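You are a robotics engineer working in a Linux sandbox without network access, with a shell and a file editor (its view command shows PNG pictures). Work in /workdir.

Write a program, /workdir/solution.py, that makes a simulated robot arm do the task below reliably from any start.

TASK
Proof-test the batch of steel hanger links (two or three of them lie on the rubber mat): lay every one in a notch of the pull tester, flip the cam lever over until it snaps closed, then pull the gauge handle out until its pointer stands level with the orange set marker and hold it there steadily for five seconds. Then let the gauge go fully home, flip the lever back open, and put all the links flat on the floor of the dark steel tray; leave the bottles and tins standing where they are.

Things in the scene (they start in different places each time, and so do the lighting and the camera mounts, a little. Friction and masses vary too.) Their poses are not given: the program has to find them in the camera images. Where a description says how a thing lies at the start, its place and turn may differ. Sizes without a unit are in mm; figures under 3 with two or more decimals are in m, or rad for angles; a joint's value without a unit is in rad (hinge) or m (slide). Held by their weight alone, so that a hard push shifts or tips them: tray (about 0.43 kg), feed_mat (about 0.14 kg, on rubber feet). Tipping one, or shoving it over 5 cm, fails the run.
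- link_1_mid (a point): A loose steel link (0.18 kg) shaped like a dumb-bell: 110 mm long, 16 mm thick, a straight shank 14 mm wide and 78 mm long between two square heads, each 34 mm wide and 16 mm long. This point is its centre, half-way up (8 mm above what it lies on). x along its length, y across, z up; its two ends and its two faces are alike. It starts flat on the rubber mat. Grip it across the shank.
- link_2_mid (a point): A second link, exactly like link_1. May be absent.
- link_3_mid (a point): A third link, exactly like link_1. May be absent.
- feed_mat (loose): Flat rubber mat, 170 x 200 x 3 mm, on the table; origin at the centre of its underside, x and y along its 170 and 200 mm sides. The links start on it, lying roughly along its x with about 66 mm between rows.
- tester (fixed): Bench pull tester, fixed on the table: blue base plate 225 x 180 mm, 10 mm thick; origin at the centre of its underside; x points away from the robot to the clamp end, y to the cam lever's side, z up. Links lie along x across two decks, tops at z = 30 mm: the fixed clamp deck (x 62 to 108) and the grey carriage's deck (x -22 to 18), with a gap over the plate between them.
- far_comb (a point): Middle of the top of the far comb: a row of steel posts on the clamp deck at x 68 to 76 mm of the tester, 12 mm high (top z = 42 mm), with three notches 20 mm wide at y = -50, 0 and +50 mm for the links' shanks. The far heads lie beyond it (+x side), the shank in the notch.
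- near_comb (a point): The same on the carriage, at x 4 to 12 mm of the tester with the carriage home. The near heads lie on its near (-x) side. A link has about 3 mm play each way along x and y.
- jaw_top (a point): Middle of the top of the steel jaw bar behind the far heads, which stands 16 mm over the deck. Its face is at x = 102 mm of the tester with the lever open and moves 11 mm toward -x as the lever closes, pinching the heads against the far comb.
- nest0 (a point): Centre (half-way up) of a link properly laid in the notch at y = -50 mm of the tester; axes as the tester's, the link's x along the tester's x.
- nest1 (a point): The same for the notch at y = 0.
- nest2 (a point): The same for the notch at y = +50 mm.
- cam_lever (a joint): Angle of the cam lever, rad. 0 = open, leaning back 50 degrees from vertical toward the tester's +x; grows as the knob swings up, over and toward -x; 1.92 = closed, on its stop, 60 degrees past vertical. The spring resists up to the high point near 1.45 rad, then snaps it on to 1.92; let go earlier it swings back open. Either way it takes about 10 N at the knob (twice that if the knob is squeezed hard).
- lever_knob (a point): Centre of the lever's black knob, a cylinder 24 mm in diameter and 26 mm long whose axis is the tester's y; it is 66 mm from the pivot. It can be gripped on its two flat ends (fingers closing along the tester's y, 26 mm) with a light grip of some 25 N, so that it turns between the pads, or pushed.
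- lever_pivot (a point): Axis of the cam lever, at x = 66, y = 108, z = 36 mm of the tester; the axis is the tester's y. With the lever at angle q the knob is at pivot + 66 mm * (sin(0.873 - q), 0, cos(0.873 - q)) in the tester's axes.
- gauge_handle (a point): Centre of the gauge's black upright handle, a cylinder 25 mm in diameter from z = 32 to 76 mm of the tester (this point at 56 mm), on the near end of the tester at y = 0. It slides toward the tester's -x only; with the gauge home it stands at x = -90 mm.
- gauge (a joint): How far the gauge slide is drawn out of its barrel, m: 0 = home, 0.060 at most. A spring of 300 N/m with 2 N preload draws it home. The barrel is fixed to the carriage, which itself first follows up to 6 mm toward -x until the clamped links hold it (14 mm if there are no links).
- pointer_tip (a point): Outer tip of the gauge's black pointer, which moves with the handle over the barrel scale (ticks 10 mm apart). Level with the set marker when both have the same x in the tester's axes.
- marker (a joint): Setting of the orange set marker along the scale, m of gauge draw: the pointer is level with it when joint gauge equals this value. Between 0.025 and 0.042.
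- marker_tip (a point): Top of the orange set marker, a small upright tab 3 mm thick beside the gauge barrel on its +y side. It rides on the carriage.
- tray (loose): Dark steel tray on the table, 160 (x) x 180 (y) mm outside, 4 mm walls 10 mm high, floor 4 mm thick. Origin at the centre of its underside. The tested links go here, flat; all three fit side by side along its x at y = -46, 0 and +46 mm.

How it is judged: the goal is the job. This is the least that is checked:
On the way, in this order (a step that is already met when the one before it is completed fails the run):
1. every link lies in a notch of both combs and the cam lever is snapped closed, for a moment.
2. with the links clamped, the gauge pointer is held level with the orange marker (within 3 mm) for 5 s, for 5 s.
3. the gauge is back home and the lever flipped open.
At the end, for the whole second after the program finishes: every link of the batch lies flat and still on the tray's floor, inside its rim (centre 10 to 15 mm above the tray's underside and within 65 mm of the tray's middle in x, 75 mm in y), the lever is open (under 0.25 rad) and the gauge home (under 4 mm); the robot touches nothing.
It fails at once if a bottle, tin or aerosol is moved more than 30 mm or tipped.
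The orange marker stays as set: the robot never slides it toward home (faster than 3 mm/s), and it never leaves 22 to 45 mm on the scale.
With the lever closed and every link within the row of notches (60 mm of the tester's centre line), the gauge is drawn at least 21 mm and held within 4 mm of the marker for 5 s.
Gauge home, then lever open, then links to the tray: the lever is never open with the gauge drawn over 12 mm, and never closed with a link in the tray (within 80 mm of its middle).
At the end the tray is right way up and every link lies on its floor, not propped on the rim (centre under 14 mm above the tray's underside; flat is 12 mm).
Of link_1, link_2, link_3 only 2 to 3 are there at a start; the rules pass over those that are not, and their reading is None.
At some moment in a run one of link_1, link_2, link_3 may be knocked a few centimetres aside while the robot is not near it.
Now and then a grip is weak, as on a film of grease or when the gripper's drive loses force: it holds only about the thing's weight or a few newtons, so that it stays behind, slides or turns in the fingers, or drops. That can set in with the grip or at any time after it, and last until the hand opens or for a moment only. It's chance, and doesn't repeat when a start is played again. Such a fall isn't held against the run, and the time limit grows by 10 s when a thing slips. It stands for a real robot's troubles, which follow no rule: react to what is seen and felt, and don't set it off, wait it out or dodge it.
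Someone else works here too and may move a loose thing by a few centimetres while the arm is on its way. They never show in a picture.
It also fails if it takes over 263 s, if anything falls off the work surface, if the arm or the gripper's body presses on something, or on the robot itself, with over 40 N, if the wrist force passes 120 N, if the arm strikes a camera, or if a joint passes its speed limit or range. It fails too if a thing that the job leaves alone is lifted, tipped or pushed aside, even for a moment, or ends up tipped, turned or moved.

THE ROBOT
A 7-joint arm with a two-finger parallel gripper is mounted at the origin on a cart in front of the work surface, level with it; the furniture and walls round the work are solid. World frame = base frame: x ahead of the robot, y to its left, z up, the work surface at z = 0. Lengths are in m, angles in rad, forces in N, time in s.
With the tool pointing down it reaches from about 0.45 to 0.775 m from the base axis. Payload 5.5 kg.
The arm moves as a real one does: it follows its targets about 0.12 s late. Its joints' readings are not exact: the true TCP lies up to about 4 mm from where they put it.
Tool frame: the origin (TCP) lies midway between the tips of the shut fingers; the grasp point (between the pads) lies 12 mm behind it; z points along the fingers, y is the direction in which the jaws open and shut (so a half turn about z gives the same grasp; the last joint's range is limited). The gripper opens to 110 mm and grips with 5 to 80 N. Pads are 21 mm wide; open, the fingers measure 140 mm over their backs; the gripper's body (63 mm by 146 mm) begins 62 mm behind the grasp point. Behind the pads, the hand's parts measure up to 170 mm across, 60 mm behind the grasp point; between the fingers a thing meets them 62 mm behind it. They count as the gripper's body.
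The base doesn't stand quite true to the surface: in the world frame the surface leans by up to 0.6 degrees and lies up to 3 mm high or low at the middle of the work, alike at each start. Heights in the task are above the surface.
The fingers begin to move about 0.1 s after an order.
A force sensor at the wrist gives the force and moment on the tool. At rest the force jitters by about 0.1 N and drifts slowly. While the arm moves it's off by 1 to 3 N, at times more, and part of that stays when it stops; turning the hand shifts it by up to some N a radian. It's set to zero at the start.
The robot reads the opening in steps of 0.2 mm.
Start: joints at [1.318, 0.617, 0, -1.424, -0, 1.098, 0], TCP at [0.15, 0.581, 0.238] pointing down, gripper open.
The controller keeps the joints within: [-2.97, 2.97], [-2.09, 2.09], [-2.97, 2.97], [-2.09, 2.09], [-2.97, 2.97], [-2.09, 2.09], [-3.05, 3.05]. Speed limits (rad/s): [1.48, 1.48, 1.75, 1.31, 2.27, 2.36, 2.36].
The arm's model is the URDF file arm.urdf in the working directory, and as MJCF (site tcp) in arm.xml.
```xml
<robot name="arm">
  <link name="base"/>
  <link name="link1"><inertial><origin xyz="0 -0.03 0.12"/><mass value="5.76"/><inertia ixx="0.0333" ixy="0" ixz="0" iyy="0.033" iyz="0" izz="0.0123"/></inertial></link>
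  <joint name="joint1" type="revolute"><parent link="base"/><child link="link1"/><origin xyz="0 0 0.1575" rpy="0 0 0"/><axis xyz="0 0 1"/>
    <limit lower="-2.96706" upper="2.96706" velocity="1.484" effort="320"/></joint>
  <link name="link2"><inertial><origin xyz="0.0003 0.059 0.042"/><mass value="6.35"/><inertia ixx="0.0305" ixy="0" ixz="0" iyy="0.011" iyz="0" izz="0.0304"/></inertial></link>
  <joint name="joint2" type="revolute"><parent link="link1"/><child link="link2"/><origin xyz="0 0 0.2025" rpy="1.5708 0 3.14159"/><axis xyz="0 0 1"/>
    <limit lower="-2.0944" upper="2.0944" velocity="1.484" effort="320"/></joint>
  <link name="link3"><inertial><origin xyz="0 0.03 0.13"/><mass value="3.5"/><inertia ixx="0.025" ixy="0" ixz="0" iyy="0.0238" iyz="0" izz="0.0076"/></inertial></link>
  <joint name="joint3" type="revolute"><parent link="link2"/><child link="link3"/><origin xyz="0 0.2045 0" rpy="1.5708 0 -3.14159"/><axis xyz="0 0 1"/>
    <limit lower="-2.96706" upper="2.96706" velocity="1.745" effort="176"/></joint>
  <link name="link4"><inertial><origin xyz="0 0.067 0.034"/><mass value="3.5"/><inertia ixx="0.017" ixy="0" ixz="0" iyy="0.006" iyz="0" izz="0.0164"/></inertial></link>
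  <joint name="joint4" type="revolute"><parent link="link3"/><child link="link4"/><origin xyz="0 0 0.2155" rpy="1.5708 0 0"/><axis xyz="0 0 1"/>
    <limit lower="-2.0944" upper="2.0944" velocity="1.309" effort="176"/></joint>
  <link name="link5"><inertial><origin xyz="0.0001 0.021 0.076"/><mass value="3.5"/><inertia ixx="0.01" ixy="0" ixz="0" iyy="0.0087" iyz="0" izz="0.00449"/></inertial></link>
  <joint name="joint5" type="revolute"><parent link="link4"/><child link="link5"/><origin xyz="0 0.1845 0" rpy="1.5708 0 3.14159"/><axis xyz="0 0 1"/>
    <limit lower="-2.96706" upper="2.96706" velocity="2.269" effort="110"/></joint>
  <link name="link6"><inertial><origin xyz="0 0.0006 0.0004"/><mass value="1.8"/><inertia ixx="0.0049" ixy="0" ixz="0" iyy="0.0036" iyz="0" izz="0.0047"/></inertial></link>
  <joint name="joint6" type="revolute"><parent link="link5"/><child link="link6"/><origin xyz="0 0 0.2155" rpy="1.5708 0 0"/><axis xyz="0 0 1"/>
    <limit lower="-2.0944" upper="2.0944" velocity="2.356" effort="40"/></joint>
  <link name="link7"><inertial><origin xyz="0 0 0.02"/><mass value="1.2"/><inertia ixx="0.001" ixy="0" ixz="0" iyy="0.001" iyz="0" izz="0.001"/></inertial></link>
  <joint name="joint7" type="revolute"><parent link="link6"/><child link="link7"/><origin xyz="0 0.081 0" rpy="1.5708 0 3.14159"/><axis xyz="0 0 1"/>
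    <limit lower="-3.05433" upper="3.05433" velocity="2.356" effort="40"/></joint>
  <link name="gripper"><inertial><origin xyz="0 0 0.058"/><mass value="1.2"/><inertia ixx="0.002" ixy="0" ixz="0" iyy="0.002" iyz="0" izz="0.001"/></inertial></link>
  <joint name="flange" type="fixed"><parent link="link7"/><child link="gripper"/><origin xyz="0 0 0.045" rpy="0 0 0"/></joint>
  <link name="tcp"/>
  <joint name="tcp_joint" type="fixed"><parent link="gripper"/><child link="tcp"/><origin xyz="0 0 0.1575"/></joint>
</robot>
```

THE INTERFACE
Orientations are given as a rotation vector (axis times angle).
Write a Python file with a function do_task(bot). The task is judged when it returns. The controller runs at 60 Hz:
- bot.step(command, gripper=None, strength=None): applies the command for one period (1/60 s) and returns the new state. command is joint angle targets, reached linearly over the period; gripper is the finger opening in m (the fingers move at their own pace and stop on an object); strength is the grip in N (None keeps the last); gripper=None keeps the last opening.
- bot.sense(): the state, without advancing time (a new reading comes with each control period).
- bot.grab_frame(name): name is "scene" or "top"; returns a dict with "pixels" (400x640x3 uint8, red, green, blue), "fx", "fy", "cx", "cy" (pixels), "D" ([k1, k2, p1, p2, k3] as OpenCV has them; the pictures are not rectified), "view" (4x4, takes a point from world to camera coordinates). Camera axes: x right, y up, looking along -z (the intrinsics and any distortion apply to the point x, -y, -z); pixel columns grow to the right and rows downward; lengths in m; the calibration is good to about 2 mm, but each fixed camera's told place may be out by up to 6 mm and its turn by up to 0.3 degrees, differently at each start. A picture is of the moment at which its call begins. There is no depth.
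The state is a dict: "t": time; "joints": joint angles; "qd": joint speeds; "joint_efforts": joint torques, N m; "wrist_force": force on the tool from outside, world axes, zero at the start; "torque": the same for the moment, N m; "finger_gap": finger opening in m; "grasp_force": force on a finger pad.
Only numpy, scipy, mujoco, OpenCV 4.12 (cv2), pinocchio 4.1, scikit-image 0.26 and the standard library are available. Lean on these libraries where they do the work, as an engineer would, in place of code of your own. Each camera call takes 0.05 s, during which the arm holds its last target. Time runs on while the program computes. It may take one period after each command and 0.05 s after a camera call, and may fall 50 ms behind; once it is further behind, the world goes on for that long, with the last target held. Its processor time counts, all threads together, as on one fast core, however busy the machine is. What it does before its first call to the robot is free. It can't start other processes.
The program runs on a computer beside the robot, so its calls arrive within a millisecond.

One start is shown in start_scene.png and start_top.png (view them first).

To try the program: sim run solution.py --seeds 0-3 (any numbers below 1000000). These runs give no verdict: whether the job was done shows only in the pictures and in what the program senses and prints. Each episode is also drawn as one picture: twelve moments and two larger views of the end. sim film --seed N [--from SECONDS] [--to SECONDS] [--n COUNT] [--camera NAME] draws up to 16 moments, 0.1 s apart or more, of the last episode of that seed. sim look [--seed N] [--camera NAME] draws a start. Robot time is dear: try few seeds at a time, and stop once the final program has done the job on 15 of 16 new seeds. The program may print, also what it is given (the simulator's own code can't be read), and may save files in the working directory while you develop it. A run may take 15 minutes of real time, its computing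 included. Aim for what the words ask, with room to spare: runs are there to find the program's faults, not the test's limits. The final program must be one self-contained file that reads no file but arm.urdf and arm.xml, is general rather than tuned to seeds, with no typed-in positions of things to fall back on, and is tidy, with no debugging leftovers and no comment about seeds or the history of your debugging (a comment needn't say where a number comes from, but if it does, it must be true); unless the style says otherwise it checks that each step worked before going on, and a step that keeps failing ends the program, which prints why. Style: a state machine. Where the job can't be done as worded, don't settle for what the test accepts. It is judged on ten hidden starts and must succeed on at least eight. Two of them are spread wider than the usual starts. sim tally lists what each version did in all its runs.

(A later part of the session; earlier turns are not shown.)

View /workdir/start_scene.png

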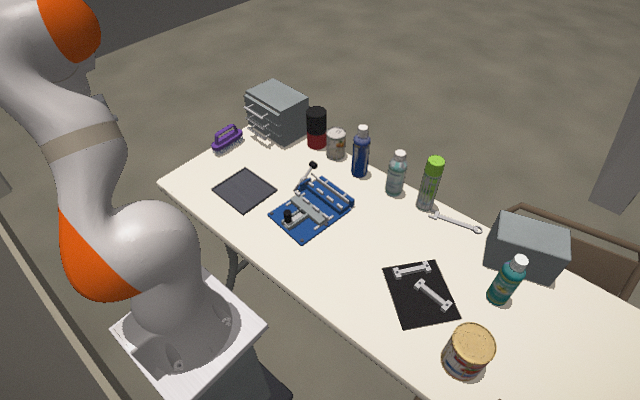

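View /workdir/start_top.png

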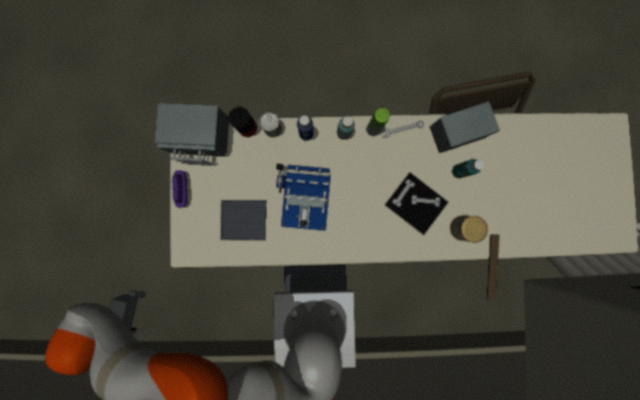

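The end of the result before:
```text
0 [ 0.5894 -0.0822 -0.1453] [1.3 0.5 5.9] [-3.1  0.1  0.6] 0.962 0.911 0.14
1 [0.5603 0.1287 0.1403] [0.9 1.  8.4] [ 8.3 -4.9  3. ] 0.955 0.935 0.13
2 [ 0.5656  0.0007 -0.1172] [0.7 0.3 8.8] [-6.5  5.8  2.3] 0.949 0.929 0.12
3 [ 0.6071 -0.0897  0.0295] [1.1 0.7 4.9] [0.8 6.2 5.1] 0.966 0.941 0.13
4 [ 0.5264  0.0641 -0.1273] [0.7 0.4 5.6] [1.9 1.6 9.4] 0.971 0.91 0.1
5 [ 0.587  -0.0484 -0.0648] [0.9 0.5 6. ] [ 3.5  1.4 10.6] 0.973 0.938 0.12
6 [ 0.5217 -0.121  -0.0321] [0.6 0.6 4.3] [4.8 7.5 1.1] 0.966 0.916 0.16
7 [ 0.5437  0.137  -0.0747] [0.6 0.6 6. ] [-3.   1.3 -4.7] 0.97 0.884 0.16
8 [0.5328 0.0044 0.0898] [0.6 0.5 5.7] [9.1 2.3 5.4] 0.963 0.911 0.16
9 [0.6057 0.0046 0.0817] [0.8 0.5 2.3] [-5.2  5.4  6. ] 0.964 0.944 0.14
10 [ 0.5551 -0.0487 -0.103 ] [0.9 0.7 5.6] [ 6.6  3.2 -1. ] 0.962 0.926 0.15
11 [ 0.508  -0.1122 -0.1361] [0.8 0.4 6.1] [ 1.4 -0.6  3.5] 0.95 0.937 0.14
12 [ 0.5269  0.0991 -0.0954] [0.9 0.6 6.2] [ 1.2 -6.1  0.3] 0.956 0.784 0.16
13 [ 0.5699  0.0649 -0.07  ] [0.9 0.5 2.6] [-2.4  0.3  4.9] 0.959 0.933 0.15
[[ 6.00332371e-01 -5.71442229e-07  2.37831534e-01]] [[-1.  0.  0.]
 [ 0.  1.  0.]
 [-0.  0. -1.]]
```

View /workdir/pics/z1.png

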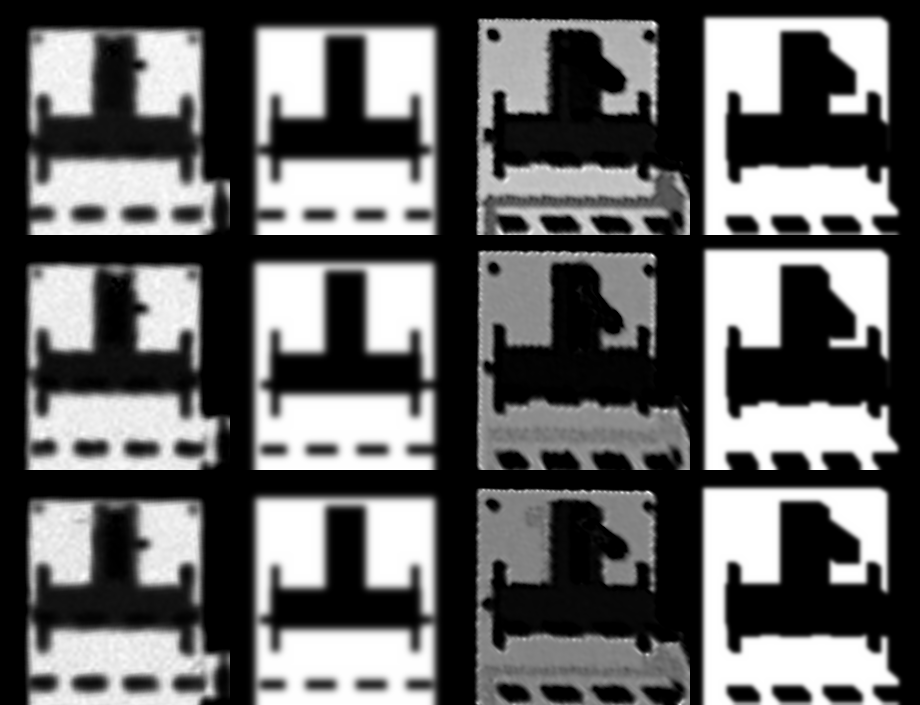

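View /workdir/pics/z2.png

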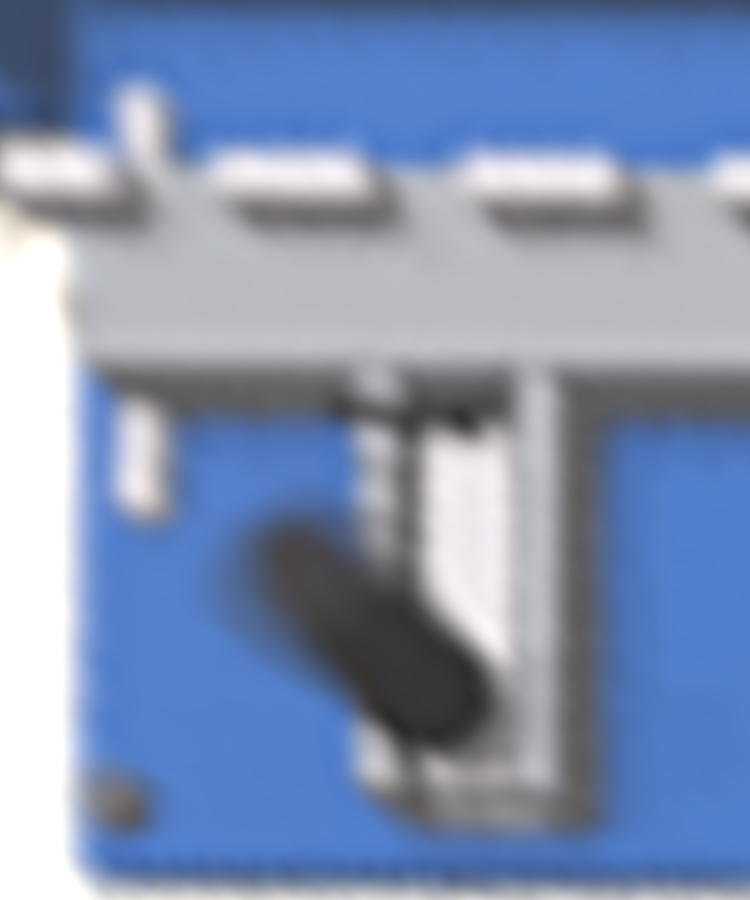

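```bash
cd /workdir; cat > dev/exp1.py <<'E'
import pickle, numpy as np, mujoco
from scipy.spatial.transform import Rotation as Rot
DT=1/60
VMAX=np.array([1.48,1.48,1.75,1.31,2.27,2.36,2.36])
def tool(yaw,lean=0):
    return (Rot.from_euler('z',yaw)*Rot.from_euler('y',np.pi+lean)).as_matrix()
class Arm:
    def __init__(s,bot):
        s.bot=bot;s.m=mujoco.MjModel.from_xml_path('arm.xml');s.d=mujoco.MjData(s.m);s.st=bot.sense();s.q=np.array(s.st['joints']);s.log=[];s.tag=''
    def fk(s,q):
        s.d.qpos[:]=q;mujoco.mj_kinematics(s.m,s.d);return s.d.site_xpos[0].copy(),s.d.site_xmat[0].reshape(3,3).copy()
    def ik(s,p,R,q):
        q=q.copy();J=np.zeros((6,7))
        for _ in range(40):
            a,A=s.fk(q);e=np.r_[p-a,Rot.from_matrix(R@A.T).as_rotvec()]
            if np.abs(e).max()<1e-5:break
            mujoco.mj_comPos(s.m,s.d);mujoco.mj_jacSite(s.m,s.d,J[:3],J[3:],0);J[:,2]=0
            q+=np.clip(J.T@np.linalg.solve(J@J.T+1e-6*np.eye(6),e),-.2,.2)
        assert abs(q[3])<2.08,q
        return q
    def step(s,q=None,g=None,f=None):
        if q is not None:s.q=q
        s.st=s.bot.step(s.q,g,f);s.log.append((s.tag,s.st['t'],s.fk(s.q)[0],s.fk(s.st['joints'])[0],s.st['wrist_force'],s.st['torque'],s.st['finger_gap'],s.st['grasp_force']))
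    def wait(s,t,g=None,f=None):
        for _ in range(int(t*60)):s.step(None,g,f)
    def move(s,p,R,T,joint=False):
        a,A=s.fk(s.q);w=Rot.from_matrix(R@A.T).as_rotvec();q0=s.q;q1=s.ik(p,R,s.q) if joint else 0
        for u in np.linspace(0,1,int(T*60))[1:]:
            u=u**3*(10-15*u+6*u*u);s.step(q0+(q1-q0)*u if joint else s.ik(a+(p-a)*u,Rot.from_rotvec(w*u).as_matrix()@A,s.q))
    def touch(s,d,dist,v=.012,F=5):
        s.wait(.3);f0=s.st['wrist_force'];a,A=s.fk(s.q)
        for i in range(int(dist/v*60)):
            s.step(s.ik(a+d*v*i/60,A,s.q))
            if -(s.st['wrist_force']-f0)@d>F:
                p=s.fk(s.st['joints'])[0];s.move(p-d*.002,A,.25);s.wait(.1);return p
def do_task(bot):
    A=Arm(bot);pp=np.load('data/pp2.npy')[0];p=pp.mean(0);c,s_=np.cos(p[2]),np.sin(p[2]);R=np.array([[c,-s_,0],[s_,c,0],[0,0,1]]);o=np.array([p[0],p[1],0])
    at=lambda *v:o+R@np.array(v)/1000; loc=lambda w:None if w is None else (R.T@(w-o)*1000).round(2)
    ex,ey,ez=R.T;T=tool(p[2]);pics={}
    def snap(n): pics[n]={k:bot.grab_frame(k) for k in('scene','top')}
    A.tag='go';A.step(None,0.0,20);A.q=A.q;A.move(at(40,-40,120),T,3,True);snap('hover')
    A.move(at(40,-40,40),T,1);A.tag='z';w=A.touch(-ez,.04,.02);print('plate',loc(w));A.tag='x';A.move(w+ez*.008,T,.4);print('deck',loc(A.touch(ex,.03)))
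    A.move(at(42,-40,20),T,.4);A.move(at(42,40,20),T,1);print('deck',loc(A.touch(ex,.03)))
    A.move(at(40,0,20),T,.7);print('plate',loc(A.touch(-ez,.04)));A.move(at(40,0,22),T,.5)
    for g in(.014,.04,.07):
        A.tag='g%g'%g;A.wait(.8,g);print('plate gap',g,A.st['finger_gap'],loc(A.touch(-ez,.04)));A.move(at(40,0,22),T,.5)
    A.move(at(40,0,110),T,1);A.move(at(-90,0,110),T,1);A.move(at(-90,0,58),T,1);A.tag='y'
    print('h',loc(A.touch(ey,.04,.02)),A.st['finger_gap']);A.move(at(-90,-10,58),T,.7);print('h',loc(A.touch(-ey,.04,.02)));A.move(at(-90,0,58),T,.5)
    A.move(at(-90,0,110),T,.8)
    T=tool(p[2]+np.pi/2,.7);z=T[:,2]
    A.move(at(-90,0,62)-z*.05,T,2);A.move(at(-90,0,62)+z*.012,T,1);snap('pre');A.tag='hx';w=A.touch(ex,.04,.02);print('hx',loc(w),A.st['finger_gap'])
    w=w-ex*(A.st['finger_gap']/2-.0125);A.move(w,T,.7);A.tag='close';A.wait(1,0.0,40);print(A.st['finger_gap']);snap('grip')
    A.tag='pull';A.move(w-ex*.020,T,2);A.wait(.5);snap('pull');A.move(w-ex*.010,T,1);A.wait(.5,.1);A.wait(1);snap('rel')
    A.move(w-ex*.010-z*.06,T,1);snap('end')
    pickle.dump((A.log,pics),open('data/exp1.pkl','wb'))
E
sim run dev/exp1.py --seeds 0 --film; ls pics
```

```text
seed 0: ran (44.55 s)
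  peaks (forces smoothed over 0.04 s; joint_speed as a share of its limit): {'wrist_N': 64.32, 'joint_speed': 0.64}
  printed:
    plate [ 40.   -40.     9.94]
    deck [ 46.04 -40.    17.93]
    deck [45.96 40.   19.99]
    plate [4.001e+01 1.000e-02 1.019e+01]
    plate gap 0.014 0.013987 [40.    0.   10.33]
    plate gap 0.04 0.039991 [40.    0.   10.33]
    plate gap 0.07 0.069935 [40.    0.   10.36]
    h [-90.    22.09  58.  ] 0.069935
    h [-90.   -23.41  58.  ]
    hx [-71.66  -7.76  52.82] 0.069935
    0.024624999999999998
seed 0 drawn, picture: /workdir/pics/film_15_0.png
1 run
film_15_0.png
look_1.png
look_2.png
look_3.png
z1.png
z2.png
```

View /workdir/pics/film_15_0.png

```bash
cd /workdir; cat > dev/p1.py <<'E'
import pickle,numpy as np,cv2
L,P=pickle.load(open('data/exp1.pkl','rb'))
np.set_printoptions(suppress=True,precision=2,linewidth=200)
def show(tag,st,a=0,b=None):
    print(tag)
    for r in [r for r in L if r[0]==tag][a:b:st]: print(round(r[1],2),r[2]*1000,(r[3]-r[2])*1000,r[4],r[5].round(3),round(r[6]*1000,1),round(r[7],1))
show('z',6,0,100);show('z',1,100,135);show('x',2,55,95);show('close',4,0,40);show('pull',8,0,260)
ims=[]
for n in P:
    ims.append(cv2.resize(P[n]['scene']['pixels'][130:260,270:410,::-1],None,fx=4,fy=4,interpolation=cv2.INTER_CUBIC))
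cv2.imwrite('pics/z1.png',np.vstack([np.hstack(ims[:3]),np.hstack(ims[3:])]))
E
python dev/p1.py; python -c "import matplotlib"
```

View /workdir/pics/z1.png

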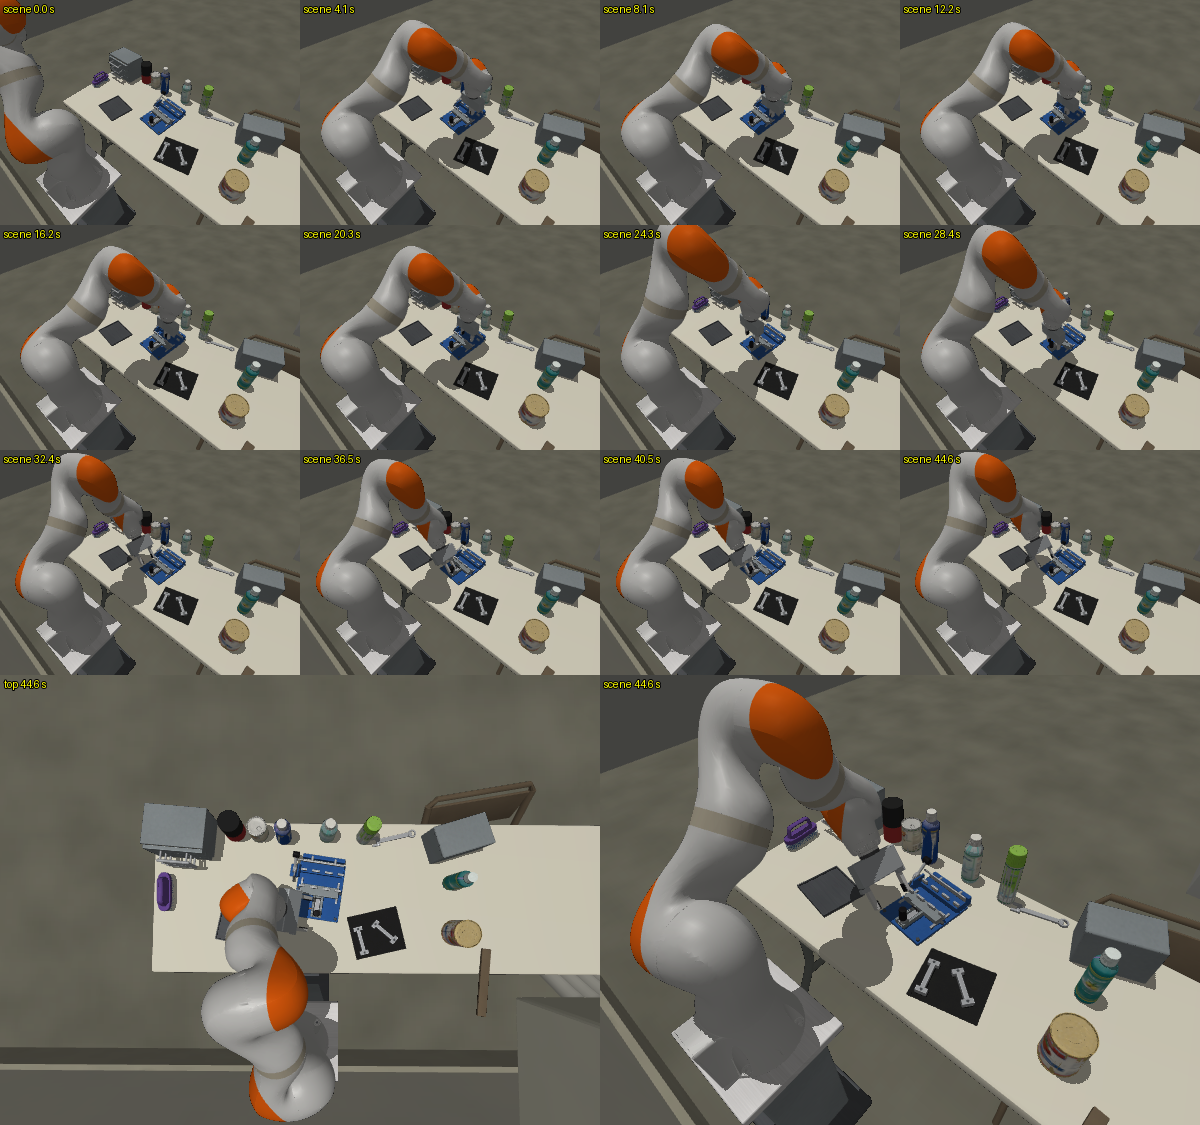

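```text
z
4.1 [ 621.63 -127.52   40.  ] [-0.13  0.03  1.22] [ 3.61 -4.87 -0.7 ] [-0.15 -0.1   0.05] 0.4 0.0
4.2 [ 621.63 -127.52   40.  ] [-0.07  0.01  0.18] [ 3.64 -4.56  0.07] [-0.14 -0.11  0.04] 0.4 0.0
4.3 [ 621.63 -127.52   40.  ] [-0.02  0.01  0.03] [ 3.61 -4.5   0.18] [-0.14 -0.12  0.06] 0.4 0.0
4.4 [ 621.63 -127.52   40.  ] [-0. -0.  0.] [ 3.4  -4.44  0.23] [-0.15 -0.12  0.04] 0.4 0.0
4.5 [ 621.63 -127.52   38.  ] [ 0.04 -0.01  1.69] [ 3.78 -4.51  0.41] [-0.15 -0.11  0.04] 0.4 0.0
4.6 [ 621.63 -127.52   36.  ] [ 0.03 -0.01  2.15] [ 3.84 -4.25  0.08] [-0.13 -0.1   0.05] 0.4 0.0
4.7 [ 621.63 -127.52   34.  ] [0.01 0.   2.21] [ 3.24 -4.79  0.25] [-0.16 -0.12  0.05] 0.4 0.0
4.8 [ 621.63 -127.52   32.  ] [ 0.   -0.    2.22] [ 3.39 -4.69 -0.31] [-0.16 -0.1   0.04] 0.4 0.0
4.9 [ 621.63 -127.52   30.  ] [ 0.   -0.    2.22] [ 3.78 -4.71  0.14] [-0.14 -0.12  0.05] 0.4 0.0
5.0 [ 621.63 -127.52   28.  ] [ 0.   -0.    2.22] [ 3.69 -4.77  0.15] [-0.15 -0.11  0.04] 0.4 0.0
5.1 [ 621.63 -127.52   26.  ] [0.   0.   2.22] [ 3.01 -4.55 -0.43] [-0.14 -0.11  0.07] 0.4 0.0
5.2 [ 621.63 -127.52   24.  ] [ 0.   -0.    2.22] [ 3.32 -5.14 -0.4 ] [-0.15 -0.12  0.05] 0.4 0.0
5.3 [ 621.63 -127.52   22.  ] [0.   0.   2.23] [ 3.9  -4.67 -0.28] [-0.14 -0.11  0.06] 0.4 0.0
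5.4 [ 621.63 -127.52   20.  ] [ 0.   -0.    2.23] [ 3.13 -4.06 -0.57] [-0.15 -0.11  0.05] 0.4 0.0
5.5 [ 621.63 -127.52   18.  ] [ 0.   -0.    2.23] [ 3.01 -4.94 -0.07] [-0.15 -0.13  0.04] 0.4 0.0
5.6 [ 621.63 -127.52   16.  ] [-0.   -0.01  2.22] [ 3.23 -4.74  0.19] [-0.15 -0.12  0.06] 0.4 0.0
5.7 [ 621.63 -127.52   14.  ] [-0.   -0.    2.22] [ 3.34 -4.68  0.26] [-0.16 -0.11  0.05] 0.4 0.0
z
5.77 [ 621.63 -127.52   12.67] [-0.   -0.    2.22] [ 3.86 -4.84  0.08] [-0.15 -0.12  0.05] 0.4 0.0
5.78 [ 621.63 -127.52   12.34] [ 0.   -0.    2.22] [ 3.67 -5.13  0.35] [-0.15 -0.13  0.04] 0.4 0.0
5.8 [ 621.63 -127.52   12.  ] [ 0.   -0.    2.22] [ 3.73 -4.55  0.06] [-0.14 -0.12  0.06] 0.4 0.0
5.82 [ 621.63 -127.52   11.67] [ 0.   -0.    2.23] [ 3.73 -4.62  0.21] [-0.12 -0.12  0.03] 0.4 0.0
5.83 [ 621.63 -127.52   11.34] [ 0.   -0.    2.22] [ 3.68 -4.76 -0.13] [-0.14 -0.12  0.05] 0.4 0.0
5.85 [ 621.63 -127.52   11.  ] [ 0.   -0.    2.22] [ 3.65 -4.69 -0.08] [-0.14 -0.12  0.06] 0.4 0.0
5.87 [ 621.63 -127.52   10.67] [ 0.   -0.    2.22] [ 3.68 -4.9   0.25] [-0.13 -0.12  0.05] 0.4 0.0
5.88 [ 621.63 -127.52   10.34] [-0.   -0.    2.22] [ 3.65 -4.99  0.59] [-0.13 -0.11  0.05] 0.4 0.0
5.9 [ 621.63 -127.52   10.  ] [ 0.   -0.    2.22] [ 3.59 -5.15  0.53] [-0.15 -0.1   0.04] 0.4 0.0
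5.92 [ 621.63 -127.52    9.67] [ 0.   -0.01  2.22] [ 3.94 -4.75  0.44] [-0.14 -0.14  0.05] 0.4 0.0
5.93 [ 621.63 -127.52    9.34] [ 0.   -0.    2.22] [ 4.1  -4.24  0.35] [-0.13 -0.13  0.06] 0.4 0.0
5.95 [ 621.63 -127.52    9.  ] [ 0.   -0.    2.23] [ 4.18 -4.7   0.35] [-0.14 -0.12  0.06] 0.4 0.0
5.97 [ 621.63 -127.52    8.67] [0.   0.   2.22] [ 4.04 -4.81  0.79] [-0.14 -0.09  0.05] 0.4 0.0
5.98 [ 621.63 -127.52    8.34] [ 0.   -0.01  2.22] [ 3.69 -4.45  0.44] [-0.14 -0.12  0.04] 0.4 0.0
6.0 [ 621.63 -127.52    8.  ] [0.   0.   2.22] [ 4.21 -4.21  0.54] [-0.15 -0.12  0.06] 0.4 0.0
6.02 [ 621.63 -127.52    7.67] [ 0.   -0.    2.27] [-6.02 -2.36 33.8 ] [0.53 2.04 0.08] 0.4 16.6
6.03 [ 621.63 -127.52    7.68] [ 0.01 -0.    2.19] [-9.86 -2.16 51.82] [0.61 2.76 0.1 ] 0.4 27.2
6.05 [ 621.63 -127.52    7.77] [ 0.01 -0.    2.06] [-13.01  -1.71  57.98] [0.71 3.3  0.09] 0.4 30.0
6.07 [ 621.64 -127.52    7.97] [ 0.02 -0.01  1.82] [-16.2   -0.61  63.77] [0.91 3.92 0.1 ] 0.4 32.2
6.08 [ 621.64 -127.52    8.29] [ 0.04 -0.01  1.48] [-18.21  -0.08  66.49] [1.02 4.34 0.1 ] 0.4 33.4
6.1 [ 621.64 -127.52    8.72] [ 0.04 -0.01  1.04] [-19.15   0.22  67.58] [1.04 4.52 0.08] 0.4 33.6
6.12 [ 621.64 -127.52    9.24] [ 0.05 -0.01  0.54] [-18.93  -0.07  65.06] [1.04 4.46 0.08] 0.4 32.5
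6.13 [ 621.64 -127.52    9.8 ] [ 0.05 -0.01  0.01] [-17.55  -0.45  59.56] [0.98 4.18 0.1 ] 0.4 29.8
6.15 [ 621.64 -127.52   10.37] [ 0.03 -0.01 -0.5 ] [-14.73  -1.    50.79] [0.85 3.66 0.11] 0.4 25.4
6.17 [ 621.64 -127.52   10.89] [ 0.02 -0.01 -0.95] [-11.98  -1.55  39.72] [0.7  2.99 0.09] 0.4 19.8
6.18 [ 621.64 -127.52   11.32] [ 0.02 -0.01 -1.31] [-7.41 -2.46 26.26] [0.47 2.13 0.1 ] 0.4 13.1
6.2 [ 621.64 -127.52   11.64] [ 0.02 -0.   -1.54] [-2.67 -3.21 12.44] [0.2  1.19 0.1 ] 0.4 6.3
6.22 [ 621.64 -127.52   11.84] [ 0.01  0.   -1.64] [ 1.17 -4.4   1.31] [-0.04  0.26  0.07] 0.4 0.9
6.23 [ 621.64 -127.52   11.92] [ 0.03 -0.   -1.6 ] [ 3.09 -4.64 -0.7 ] [-0.14 -0.11  0.05] 0.4 0.0
6.25 [ 621.64 -127.52   11.94] [ 0.04 -0.01 -1.42] [ 3.34 -4.64 -0.3 ] [-0.16 -0.14  0.06] 0.4 0.0
6.27 [ 621.64 -127.52   11.94] [ 0.04 -0.01 -1.18] [ 3.11 -4.94 -0.22] [-0.15 -0.14  0.05] 0.4 0.0
6.28 [ 621.64 -127.52   11.94] [ 0.05 -0.01 -0.94] [ 2.78 -4.5   0.04] [-0.14 -0.12  0.04] 0.4 0.0
6.3 [ 621.64 -127.52   11.94] [ 0.05 -0.01 -0.73] [ 3.12 -4.84  0.29] [-0.14 -0.12  0.03] 0.4 0.0
6.32 [ 621.64 -127.52   11.94] [ 0.05 -0.01 -0.55] [ 3.29 -4.78  0.42] [-0.13 -0.11  0.05] 0.4 0.0
6.33 [ 621.64 -127.52   11.94] [ 0.06 -0.01 -0.4 ] [ 3.39 -4.65  0.41] [-0.14 -0.12  0.05] 0.4 0.0
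x
7.28 [ 624.41 -127.93   17.93] [-1.28  0.22  0.  ] [ 3.67 -4.39 -0.16] [-0.15 -0.1   0.05] 0.4 0.0
7.32 [ 624.81 -127.98   17.93] [-1.3   0.21 -0.  ] [ 3.6  -4.5  -0.17] [-0.14 -0.12  0.05] 0.4 0.0
7.35 [ 625.2  -128.04   17.93] [-1.31  0.2   0.  ] [ 3.84 -4.39  0.29] [-0.17 -0.11  0.06] 0.4 0.0
7.38 [ 625.6  -128.1    17.93] [-1.31  0.2  -0.  ] [ 3.52 -4.71  0.02] [-0.14 -0.12  0.05] 0.4 0.0
7.42 [ 625.99 -128.16   17.93] [-1.31  0.2  -0.  ] [ 3.01 -4.43 -0.18] [-0.15 -0.11  0.05] 0.4 0.0
7.45 [ 626.39 -128.22   17.93] [-1.32  0.19  0.  ] [ 3.48 -4.36 -0.03] [-0.15 -0.1   0.05] 0.4 0.0
7.48 [ 626.78 -128.27   17.93] [-1.32  0.19  0.  ] [ 3.64 -4.31 -0.25] [-0.15 -0.13  0.06] 0.4 0.0
7.52 [ 627.18 -128.33   17.93] [-1.32  0.19  0.  ] [ 3.63 -4.57 -0.13] [-0.14 -0.1   0.05] 0.4 0.0
7.55 [ 627.58 -128.39   17.93] [-1.32  0.19  0.  ] [ 3.74 -4.36  0.02] [-0.14 -0.11  0.03] 0.4 0.0
7.58 [ 627.97 -128.45   17.93] [-1.32  0.19 -0.  ] [ 3.94 -4.45 -0.23] [-0.16 -0.11  0.05] 0.4 0.0
7.62 [ 628.37 -128.51   17.93] [-1.32  0.19 -0.  ] [ 3.46 -4.39 -0.17] [-0.15 -0.12  0.04] 0.4 0.0
7.65 [ 628.76 -128.56   17.93] [-1.32  0.19 -0.  ] [ 3.27 -4.68 -0.12] [-0.15 -0.12  0.05] 0.4 0.0
7.68 [ 628.95 -128.59   17.93] [-1.31  0.19 -0.03] [-5.4  -3.3   7.26] [0.13 1.44 0.13] 0.4 4.2
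7.72 [ 628.73 -128.56   17.93] [-1.03  0.15 -0.03] [-9.2  -2.43 10.93] [0.28 2.3  0.19] 0.4 6.6
7.75 [ 628.14 -128.47   17.93] [-0.42  0.06 -0.03] [-11.6   -2.23  12.95] [0.39 2.67 0.19] 0.4 7.7
7.78 [ 627.3  -128.35   17.93] [ 0.4  -0.07 -0.03] [-9.68 -2.39 11.7 ] [0.32 2.38 0.18] 0.4 6.9
7.82 [ 626.45 -128.23   17.93] [ 1.19 -0.19 -0.01] [-3.78 -3.04  7.06] [0.12 1.28 0.13] 0.4 3.9
7.85 [ 625.86 -128.14   17.93] [ 1.65 -0.28  0.01] [ 3.63 -4.58  0.29] [-0.15 -0.07  0.06] 0.4 0.2
7.88 [ 625.64 -128.11   17.93] [ 1.5  -0.26 -0.03] [ 3.8  -4.55  0.33] [-0.16 -0.15  0.05] 0.4 0.0
7.92 [ 625.63 -128.11   17.93] [ 1.05 -0.19 -0.01] [ 3.26 -3.54  0.26] [-0.14 -0.11  0.06] 0.4 0.0
close
35.92 [493.58 -76.23  52.82] [ 0.83 -0.11  0.  ] [-1.25 -1.01 -2.33] [ 1.   -0.1  -0.05] 69.9 0.0
35.98 [493.58 -76.23  52.82] [ 0.3  -0.02  0.01] [-0.64 -1.08 -2.35] [ 1.   -0.1  -0.02] 69.9 0.0
36.05 [493.58 -76.23  52.82] [ 0.08 -0.02  0.02] [-0.49 -1.31 -2.43] [ 0.98 -0.11 -0.04] 60.9 0.0
36.12 [493.58 -76.23  52.82] [ 0.03 -0.    0.  ] [-0.56 -1.13 -2.37] [ 0.98 -0.11 -0.02] 37.6 0.0
36.18 [493.58 -76.23  52.82] [-0.18 -0.01 -0.02] [-3.76  0.27 -1.78] [ 1.15  0.59 -0.47] 24.6 40.0
36.25 [493.58 -76.23  52.82] [-0.22  0.01 -0.02] [-3.43  0.21 -1.39] [ 1.12  0.56 -0.46] 24.6 40.0
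36.32 [493.58 -76.23  52.82] [-0.22  0.   -0.02] [-3.56  0.34 -1.5 ] [ 1.1   0.56 -0.43] 24.6 40.0
36.38 [493.58 -76.23  52.82] [-0.22  0.01 -0.02] [-3.5   0.22 -1.76] [ 1.13  0.56 -0.44] 24.6 40.0
36.45 [493.58 -76.23  52.82] [-0.22  0.   -0.02] [-3.44  0.15 -1.51] [ 1.11  0.55 -0.46] 24.6 40.0
36.52 [493.58 -76.23  52.82] [-0.22  0.   -0.02] [-3.37  0.07 -1.61] [ 1.12  0.56 -0.44] 24.6 40.0
pull
37.02 [493.58 -76.23  52.82] [-0.22  0.01 -0.02] [-3.53  0.36 -1.42] [ 1.13  0.57 -0.46] 24.6 40.0
37.15 [493.5  -76.22  52.82] [-0.15 -0.01 -0.02] [-3.52  0.1  -1.4 ] [ 1.12  0.55 -0.44] 24.6 40.0
37.28 [493.12 -76.16  52.82] [ 0.13 -0.04 -0.02] [-2.57 -0.06 -2.09] [ 1.1   0.44 -0.33] 24.6 40.0
37.42 [492.27 -76.04  52.82] [ 0.63 -0.09 -0.02] [ 0.06 -1.14 -2.99] [1.06 0.05 0.  ] 24.6 40.0
37.55 [490.92 -75.84  52.82] [ 1.1  -0.15 -0.03] [ 0.22 -1.59 -3.84] [ 1.12  0.05 -0.  ] 24.6 40.0
37.68 [489.09 -75.57  52.82] [ 1.5  -0.2  -0.03] [-0.16 -1.35 -3.47] [1.12 0.02 0.01] 24.6 40.0
37.82 [486.89 -75.25  52.82] [ 1.79 -0.26 -0.04] [-0.05 -1.57 -3.94] [1.15 0.02 0.02] 24.6 40.0
37.95 [484.46 -74.9   52.82] [ 2.   -0.3  -0.03] [ 0.66 -1.67 -3.34] [1.11 0.02 0.06] 24.6 40.0
38.08 [481.97 -74.53  52.82] [ 2.06 -0.31 -0.03] [ 0.16 -1.78 -3.3 ] [ 1.09 -0.01  0.04] 24.6 40.0
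38.22 [479.61 -74.19  52.82] [ 1.97 -0.3  -0.02] [ 0.49 -2.37 -3.45] [ 1.06 -0.03  0.08] 24.6 40.0
38.35 [477.54 -73.89  52.82] [ 1.75 -0.27 -0.02] [ 0.69 -1.91 -3.42] [ 1.05 -0.05  0.1 ] 24.6 40.0
38.48 [475.88 -73.64  52.82] [ 1.46 -0.22 -0.01] [ 1.7  -2.05 -4.08] [ 1.02 -0.2   0.25] 24.6 40.0
38.62 [474.71 -73.47  52.82] [ 1.11 -0.16  0.  ] [ 1.82 -2.28 -3.82] [ 0.99 -0.28  0.29] 24.6 40.0
38.75 [474.05 -73.38  52.82] [ 0.7  -0.09  0.  ] [ 2.59 -2.07 -4.2 ] [ 0.97 -0.32  0.34] 24.6 40.0
38.88 [473.81 -73.34  52.82] [ 0.35 -0.06  0.02] [ 2.32 -2.93 -3.77] [ 0.94 -0.34  0.35] 24.6 40.0
39.02 [473.79 -73.34  52.82] [ 0.17 -0.04  0.01] [ 2.57 -2.62 -3.65] [ 0.91 -0.35  0.35] 24.6 40.0
39.15 [473.79 -73.34  52.82] [ 0.15 -0.03  0.02] [ 2.49 -2.4  -3.9 ] [ 0.93 -0.34  0.37] 24.6 40.0
39.28 [473.79 -73.34  52.82] [ 0.15 -0.04  0.02] [ 2.4  -2.56 -3.56] [ 0.9  -0.33  0.34] 24.6 40.0
39.42 [473.79 -73.34  52.82] [ 0.14 -0.03  0.02] [ 2.58 -2.54 -3.75] [ 0.92 -0.34  0.35] 24.6 40.0
39.65 [473.82 -73.34  52.82] [ 0.11 -0.03  0.02] [ 2.42 -2.54 -3.77] [ 0.92 -0.33  0.35] 24.6 40.0
39.78 [474.39 -73.43  52.82] [-0.36  0.01  0.02] [ 2.08 -2.89 -3.85] [ 0.9  -0.3   0.34] 24.6 40.0
39.92 [475.95 -73.65  52.82] [-1.17  0.11  0.02] [ 2.28 -2.9  -3.71] [ 0.86 -0.25  0.28] 24.6 40.0
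40.05 [478.26 -73.99  52.82] [-1.81  0.21  0.01] [ 0.91 -2.18 -3.99] [ 0.92 -0.18  0.21] 24.6 40.0
40.18 [480.71 -74.35  52.82] [-1.97  0.24  0.01] [ 1.05 -2.33 -3.83] [ 0.93 -0.1   0.14] 24.6 40.0
40.32 [482.61 -74.63  52.82] [-1.6   0.18 -0.  ] [-0.22 -1.96 -3.4 ] [0.98 0.04 0.03] 24.6 40.0
40.45 [483.54 -74.76  52.82] [-0.82  0.07 -0.  ] [-0.13 -1.82 -3.51] [1.   0.03 0.03] 24.6 40.0
40.58 [483.68 -74.78  52.82] [-0.18 -0.04 -0.  ] [-0.19 -1.99 -3.38] [0.98 0.03 0.04] 24.6 40.0
40.72 [483.68 -74.78  52.82] [-0.02 -0.02  0.  ] [-0.85 -0.96 -2.57] [ 1.   -0.1  -0.01] 33.7 0.0
40.85 [483.68 -74.78  52.82] [-0. -0. -0.] [-0.92 -0.69 -2.72] [ 1.   -0.11 -0.04] 83.3 0.0
40.98 [483.68 -74.78  52.82] [0. 0. 0.] [-0.85 -0.84 -3.  ] [ 1.   -0.1  -0.03] 99.1 0.0
41.12 [483.68 -74.78  52.82] [ 0.  0. -0.] [-0.89 -0.63 -2.53] [ 1.   -0.12 -0.03] 99.9 0.0
41.25 [483.68 -74.78  52.82] [-0.  0. -0.] [-0.88 -0.72 -2.81] [ 0.99 -0.09 -0.01] 100.1 0.0
41.38 [483.68 -74.78  52.82] [ 0. -0.  0.] [-0.81 -0.91 -2.66] [ 1.   -0.09 -0.03] 100.1 0.0
Traceback (most recent call last):
  File "<string>", line 1, in <module>
    import matplotlib
ModuleNotFoundError: No module named 'matplotlib'
```

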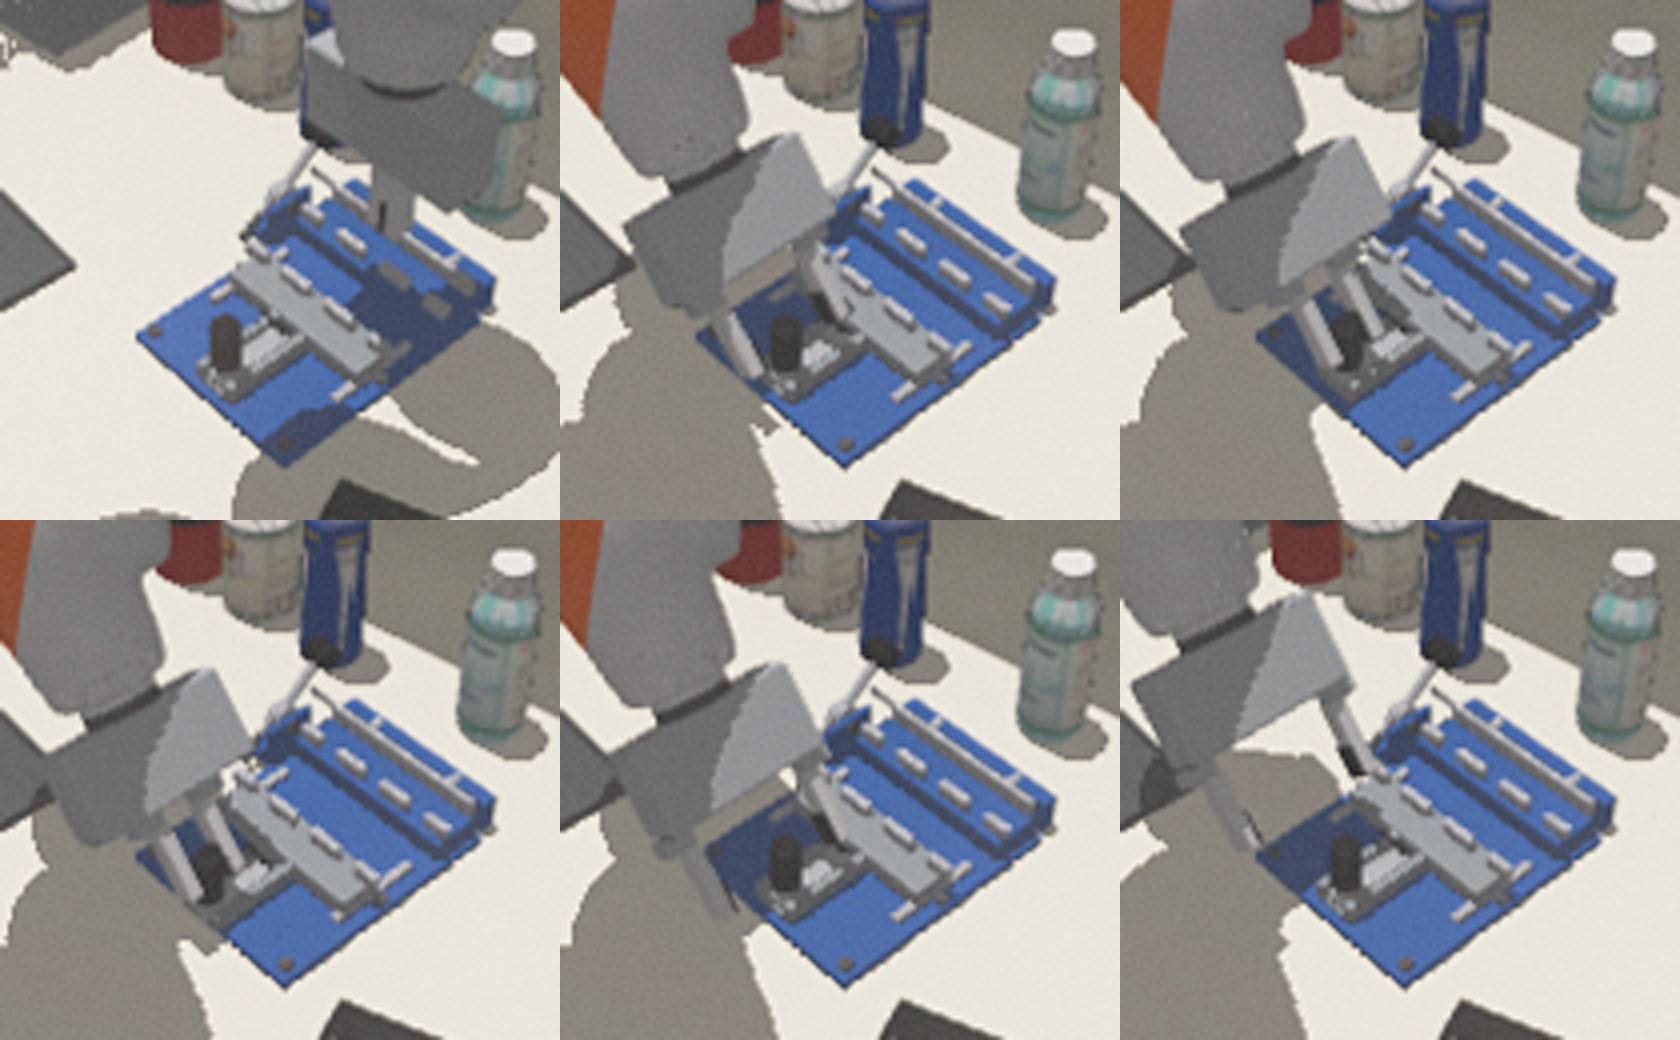

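```bash
cd /workdir; rm pics/look_*; for s in $(seq 100 135); do sim look --seed $s --camera top >/dev/null; done; python - <<'E'
import cv2,glob,numpy as np,re
fs=sorted(glob.glob('pics/look_*'),key=lambda f:int(re.findall(r'\d+',f)[0]))
T=[cv2.imread(f) for f in fs];print(T[0].shape,len(T))
T=[cv2.convertScaleAbs(t[100:280,150:520],alpha=1.3) for t in T]
cv2.imwrite('pics/z1.png',np.vstack([np.hstack(T[i:i+4]) for i in range(0,36,4)]))
E
```

View /workdir/pics/z1.png

```text
(400, 640, 3) 36
```

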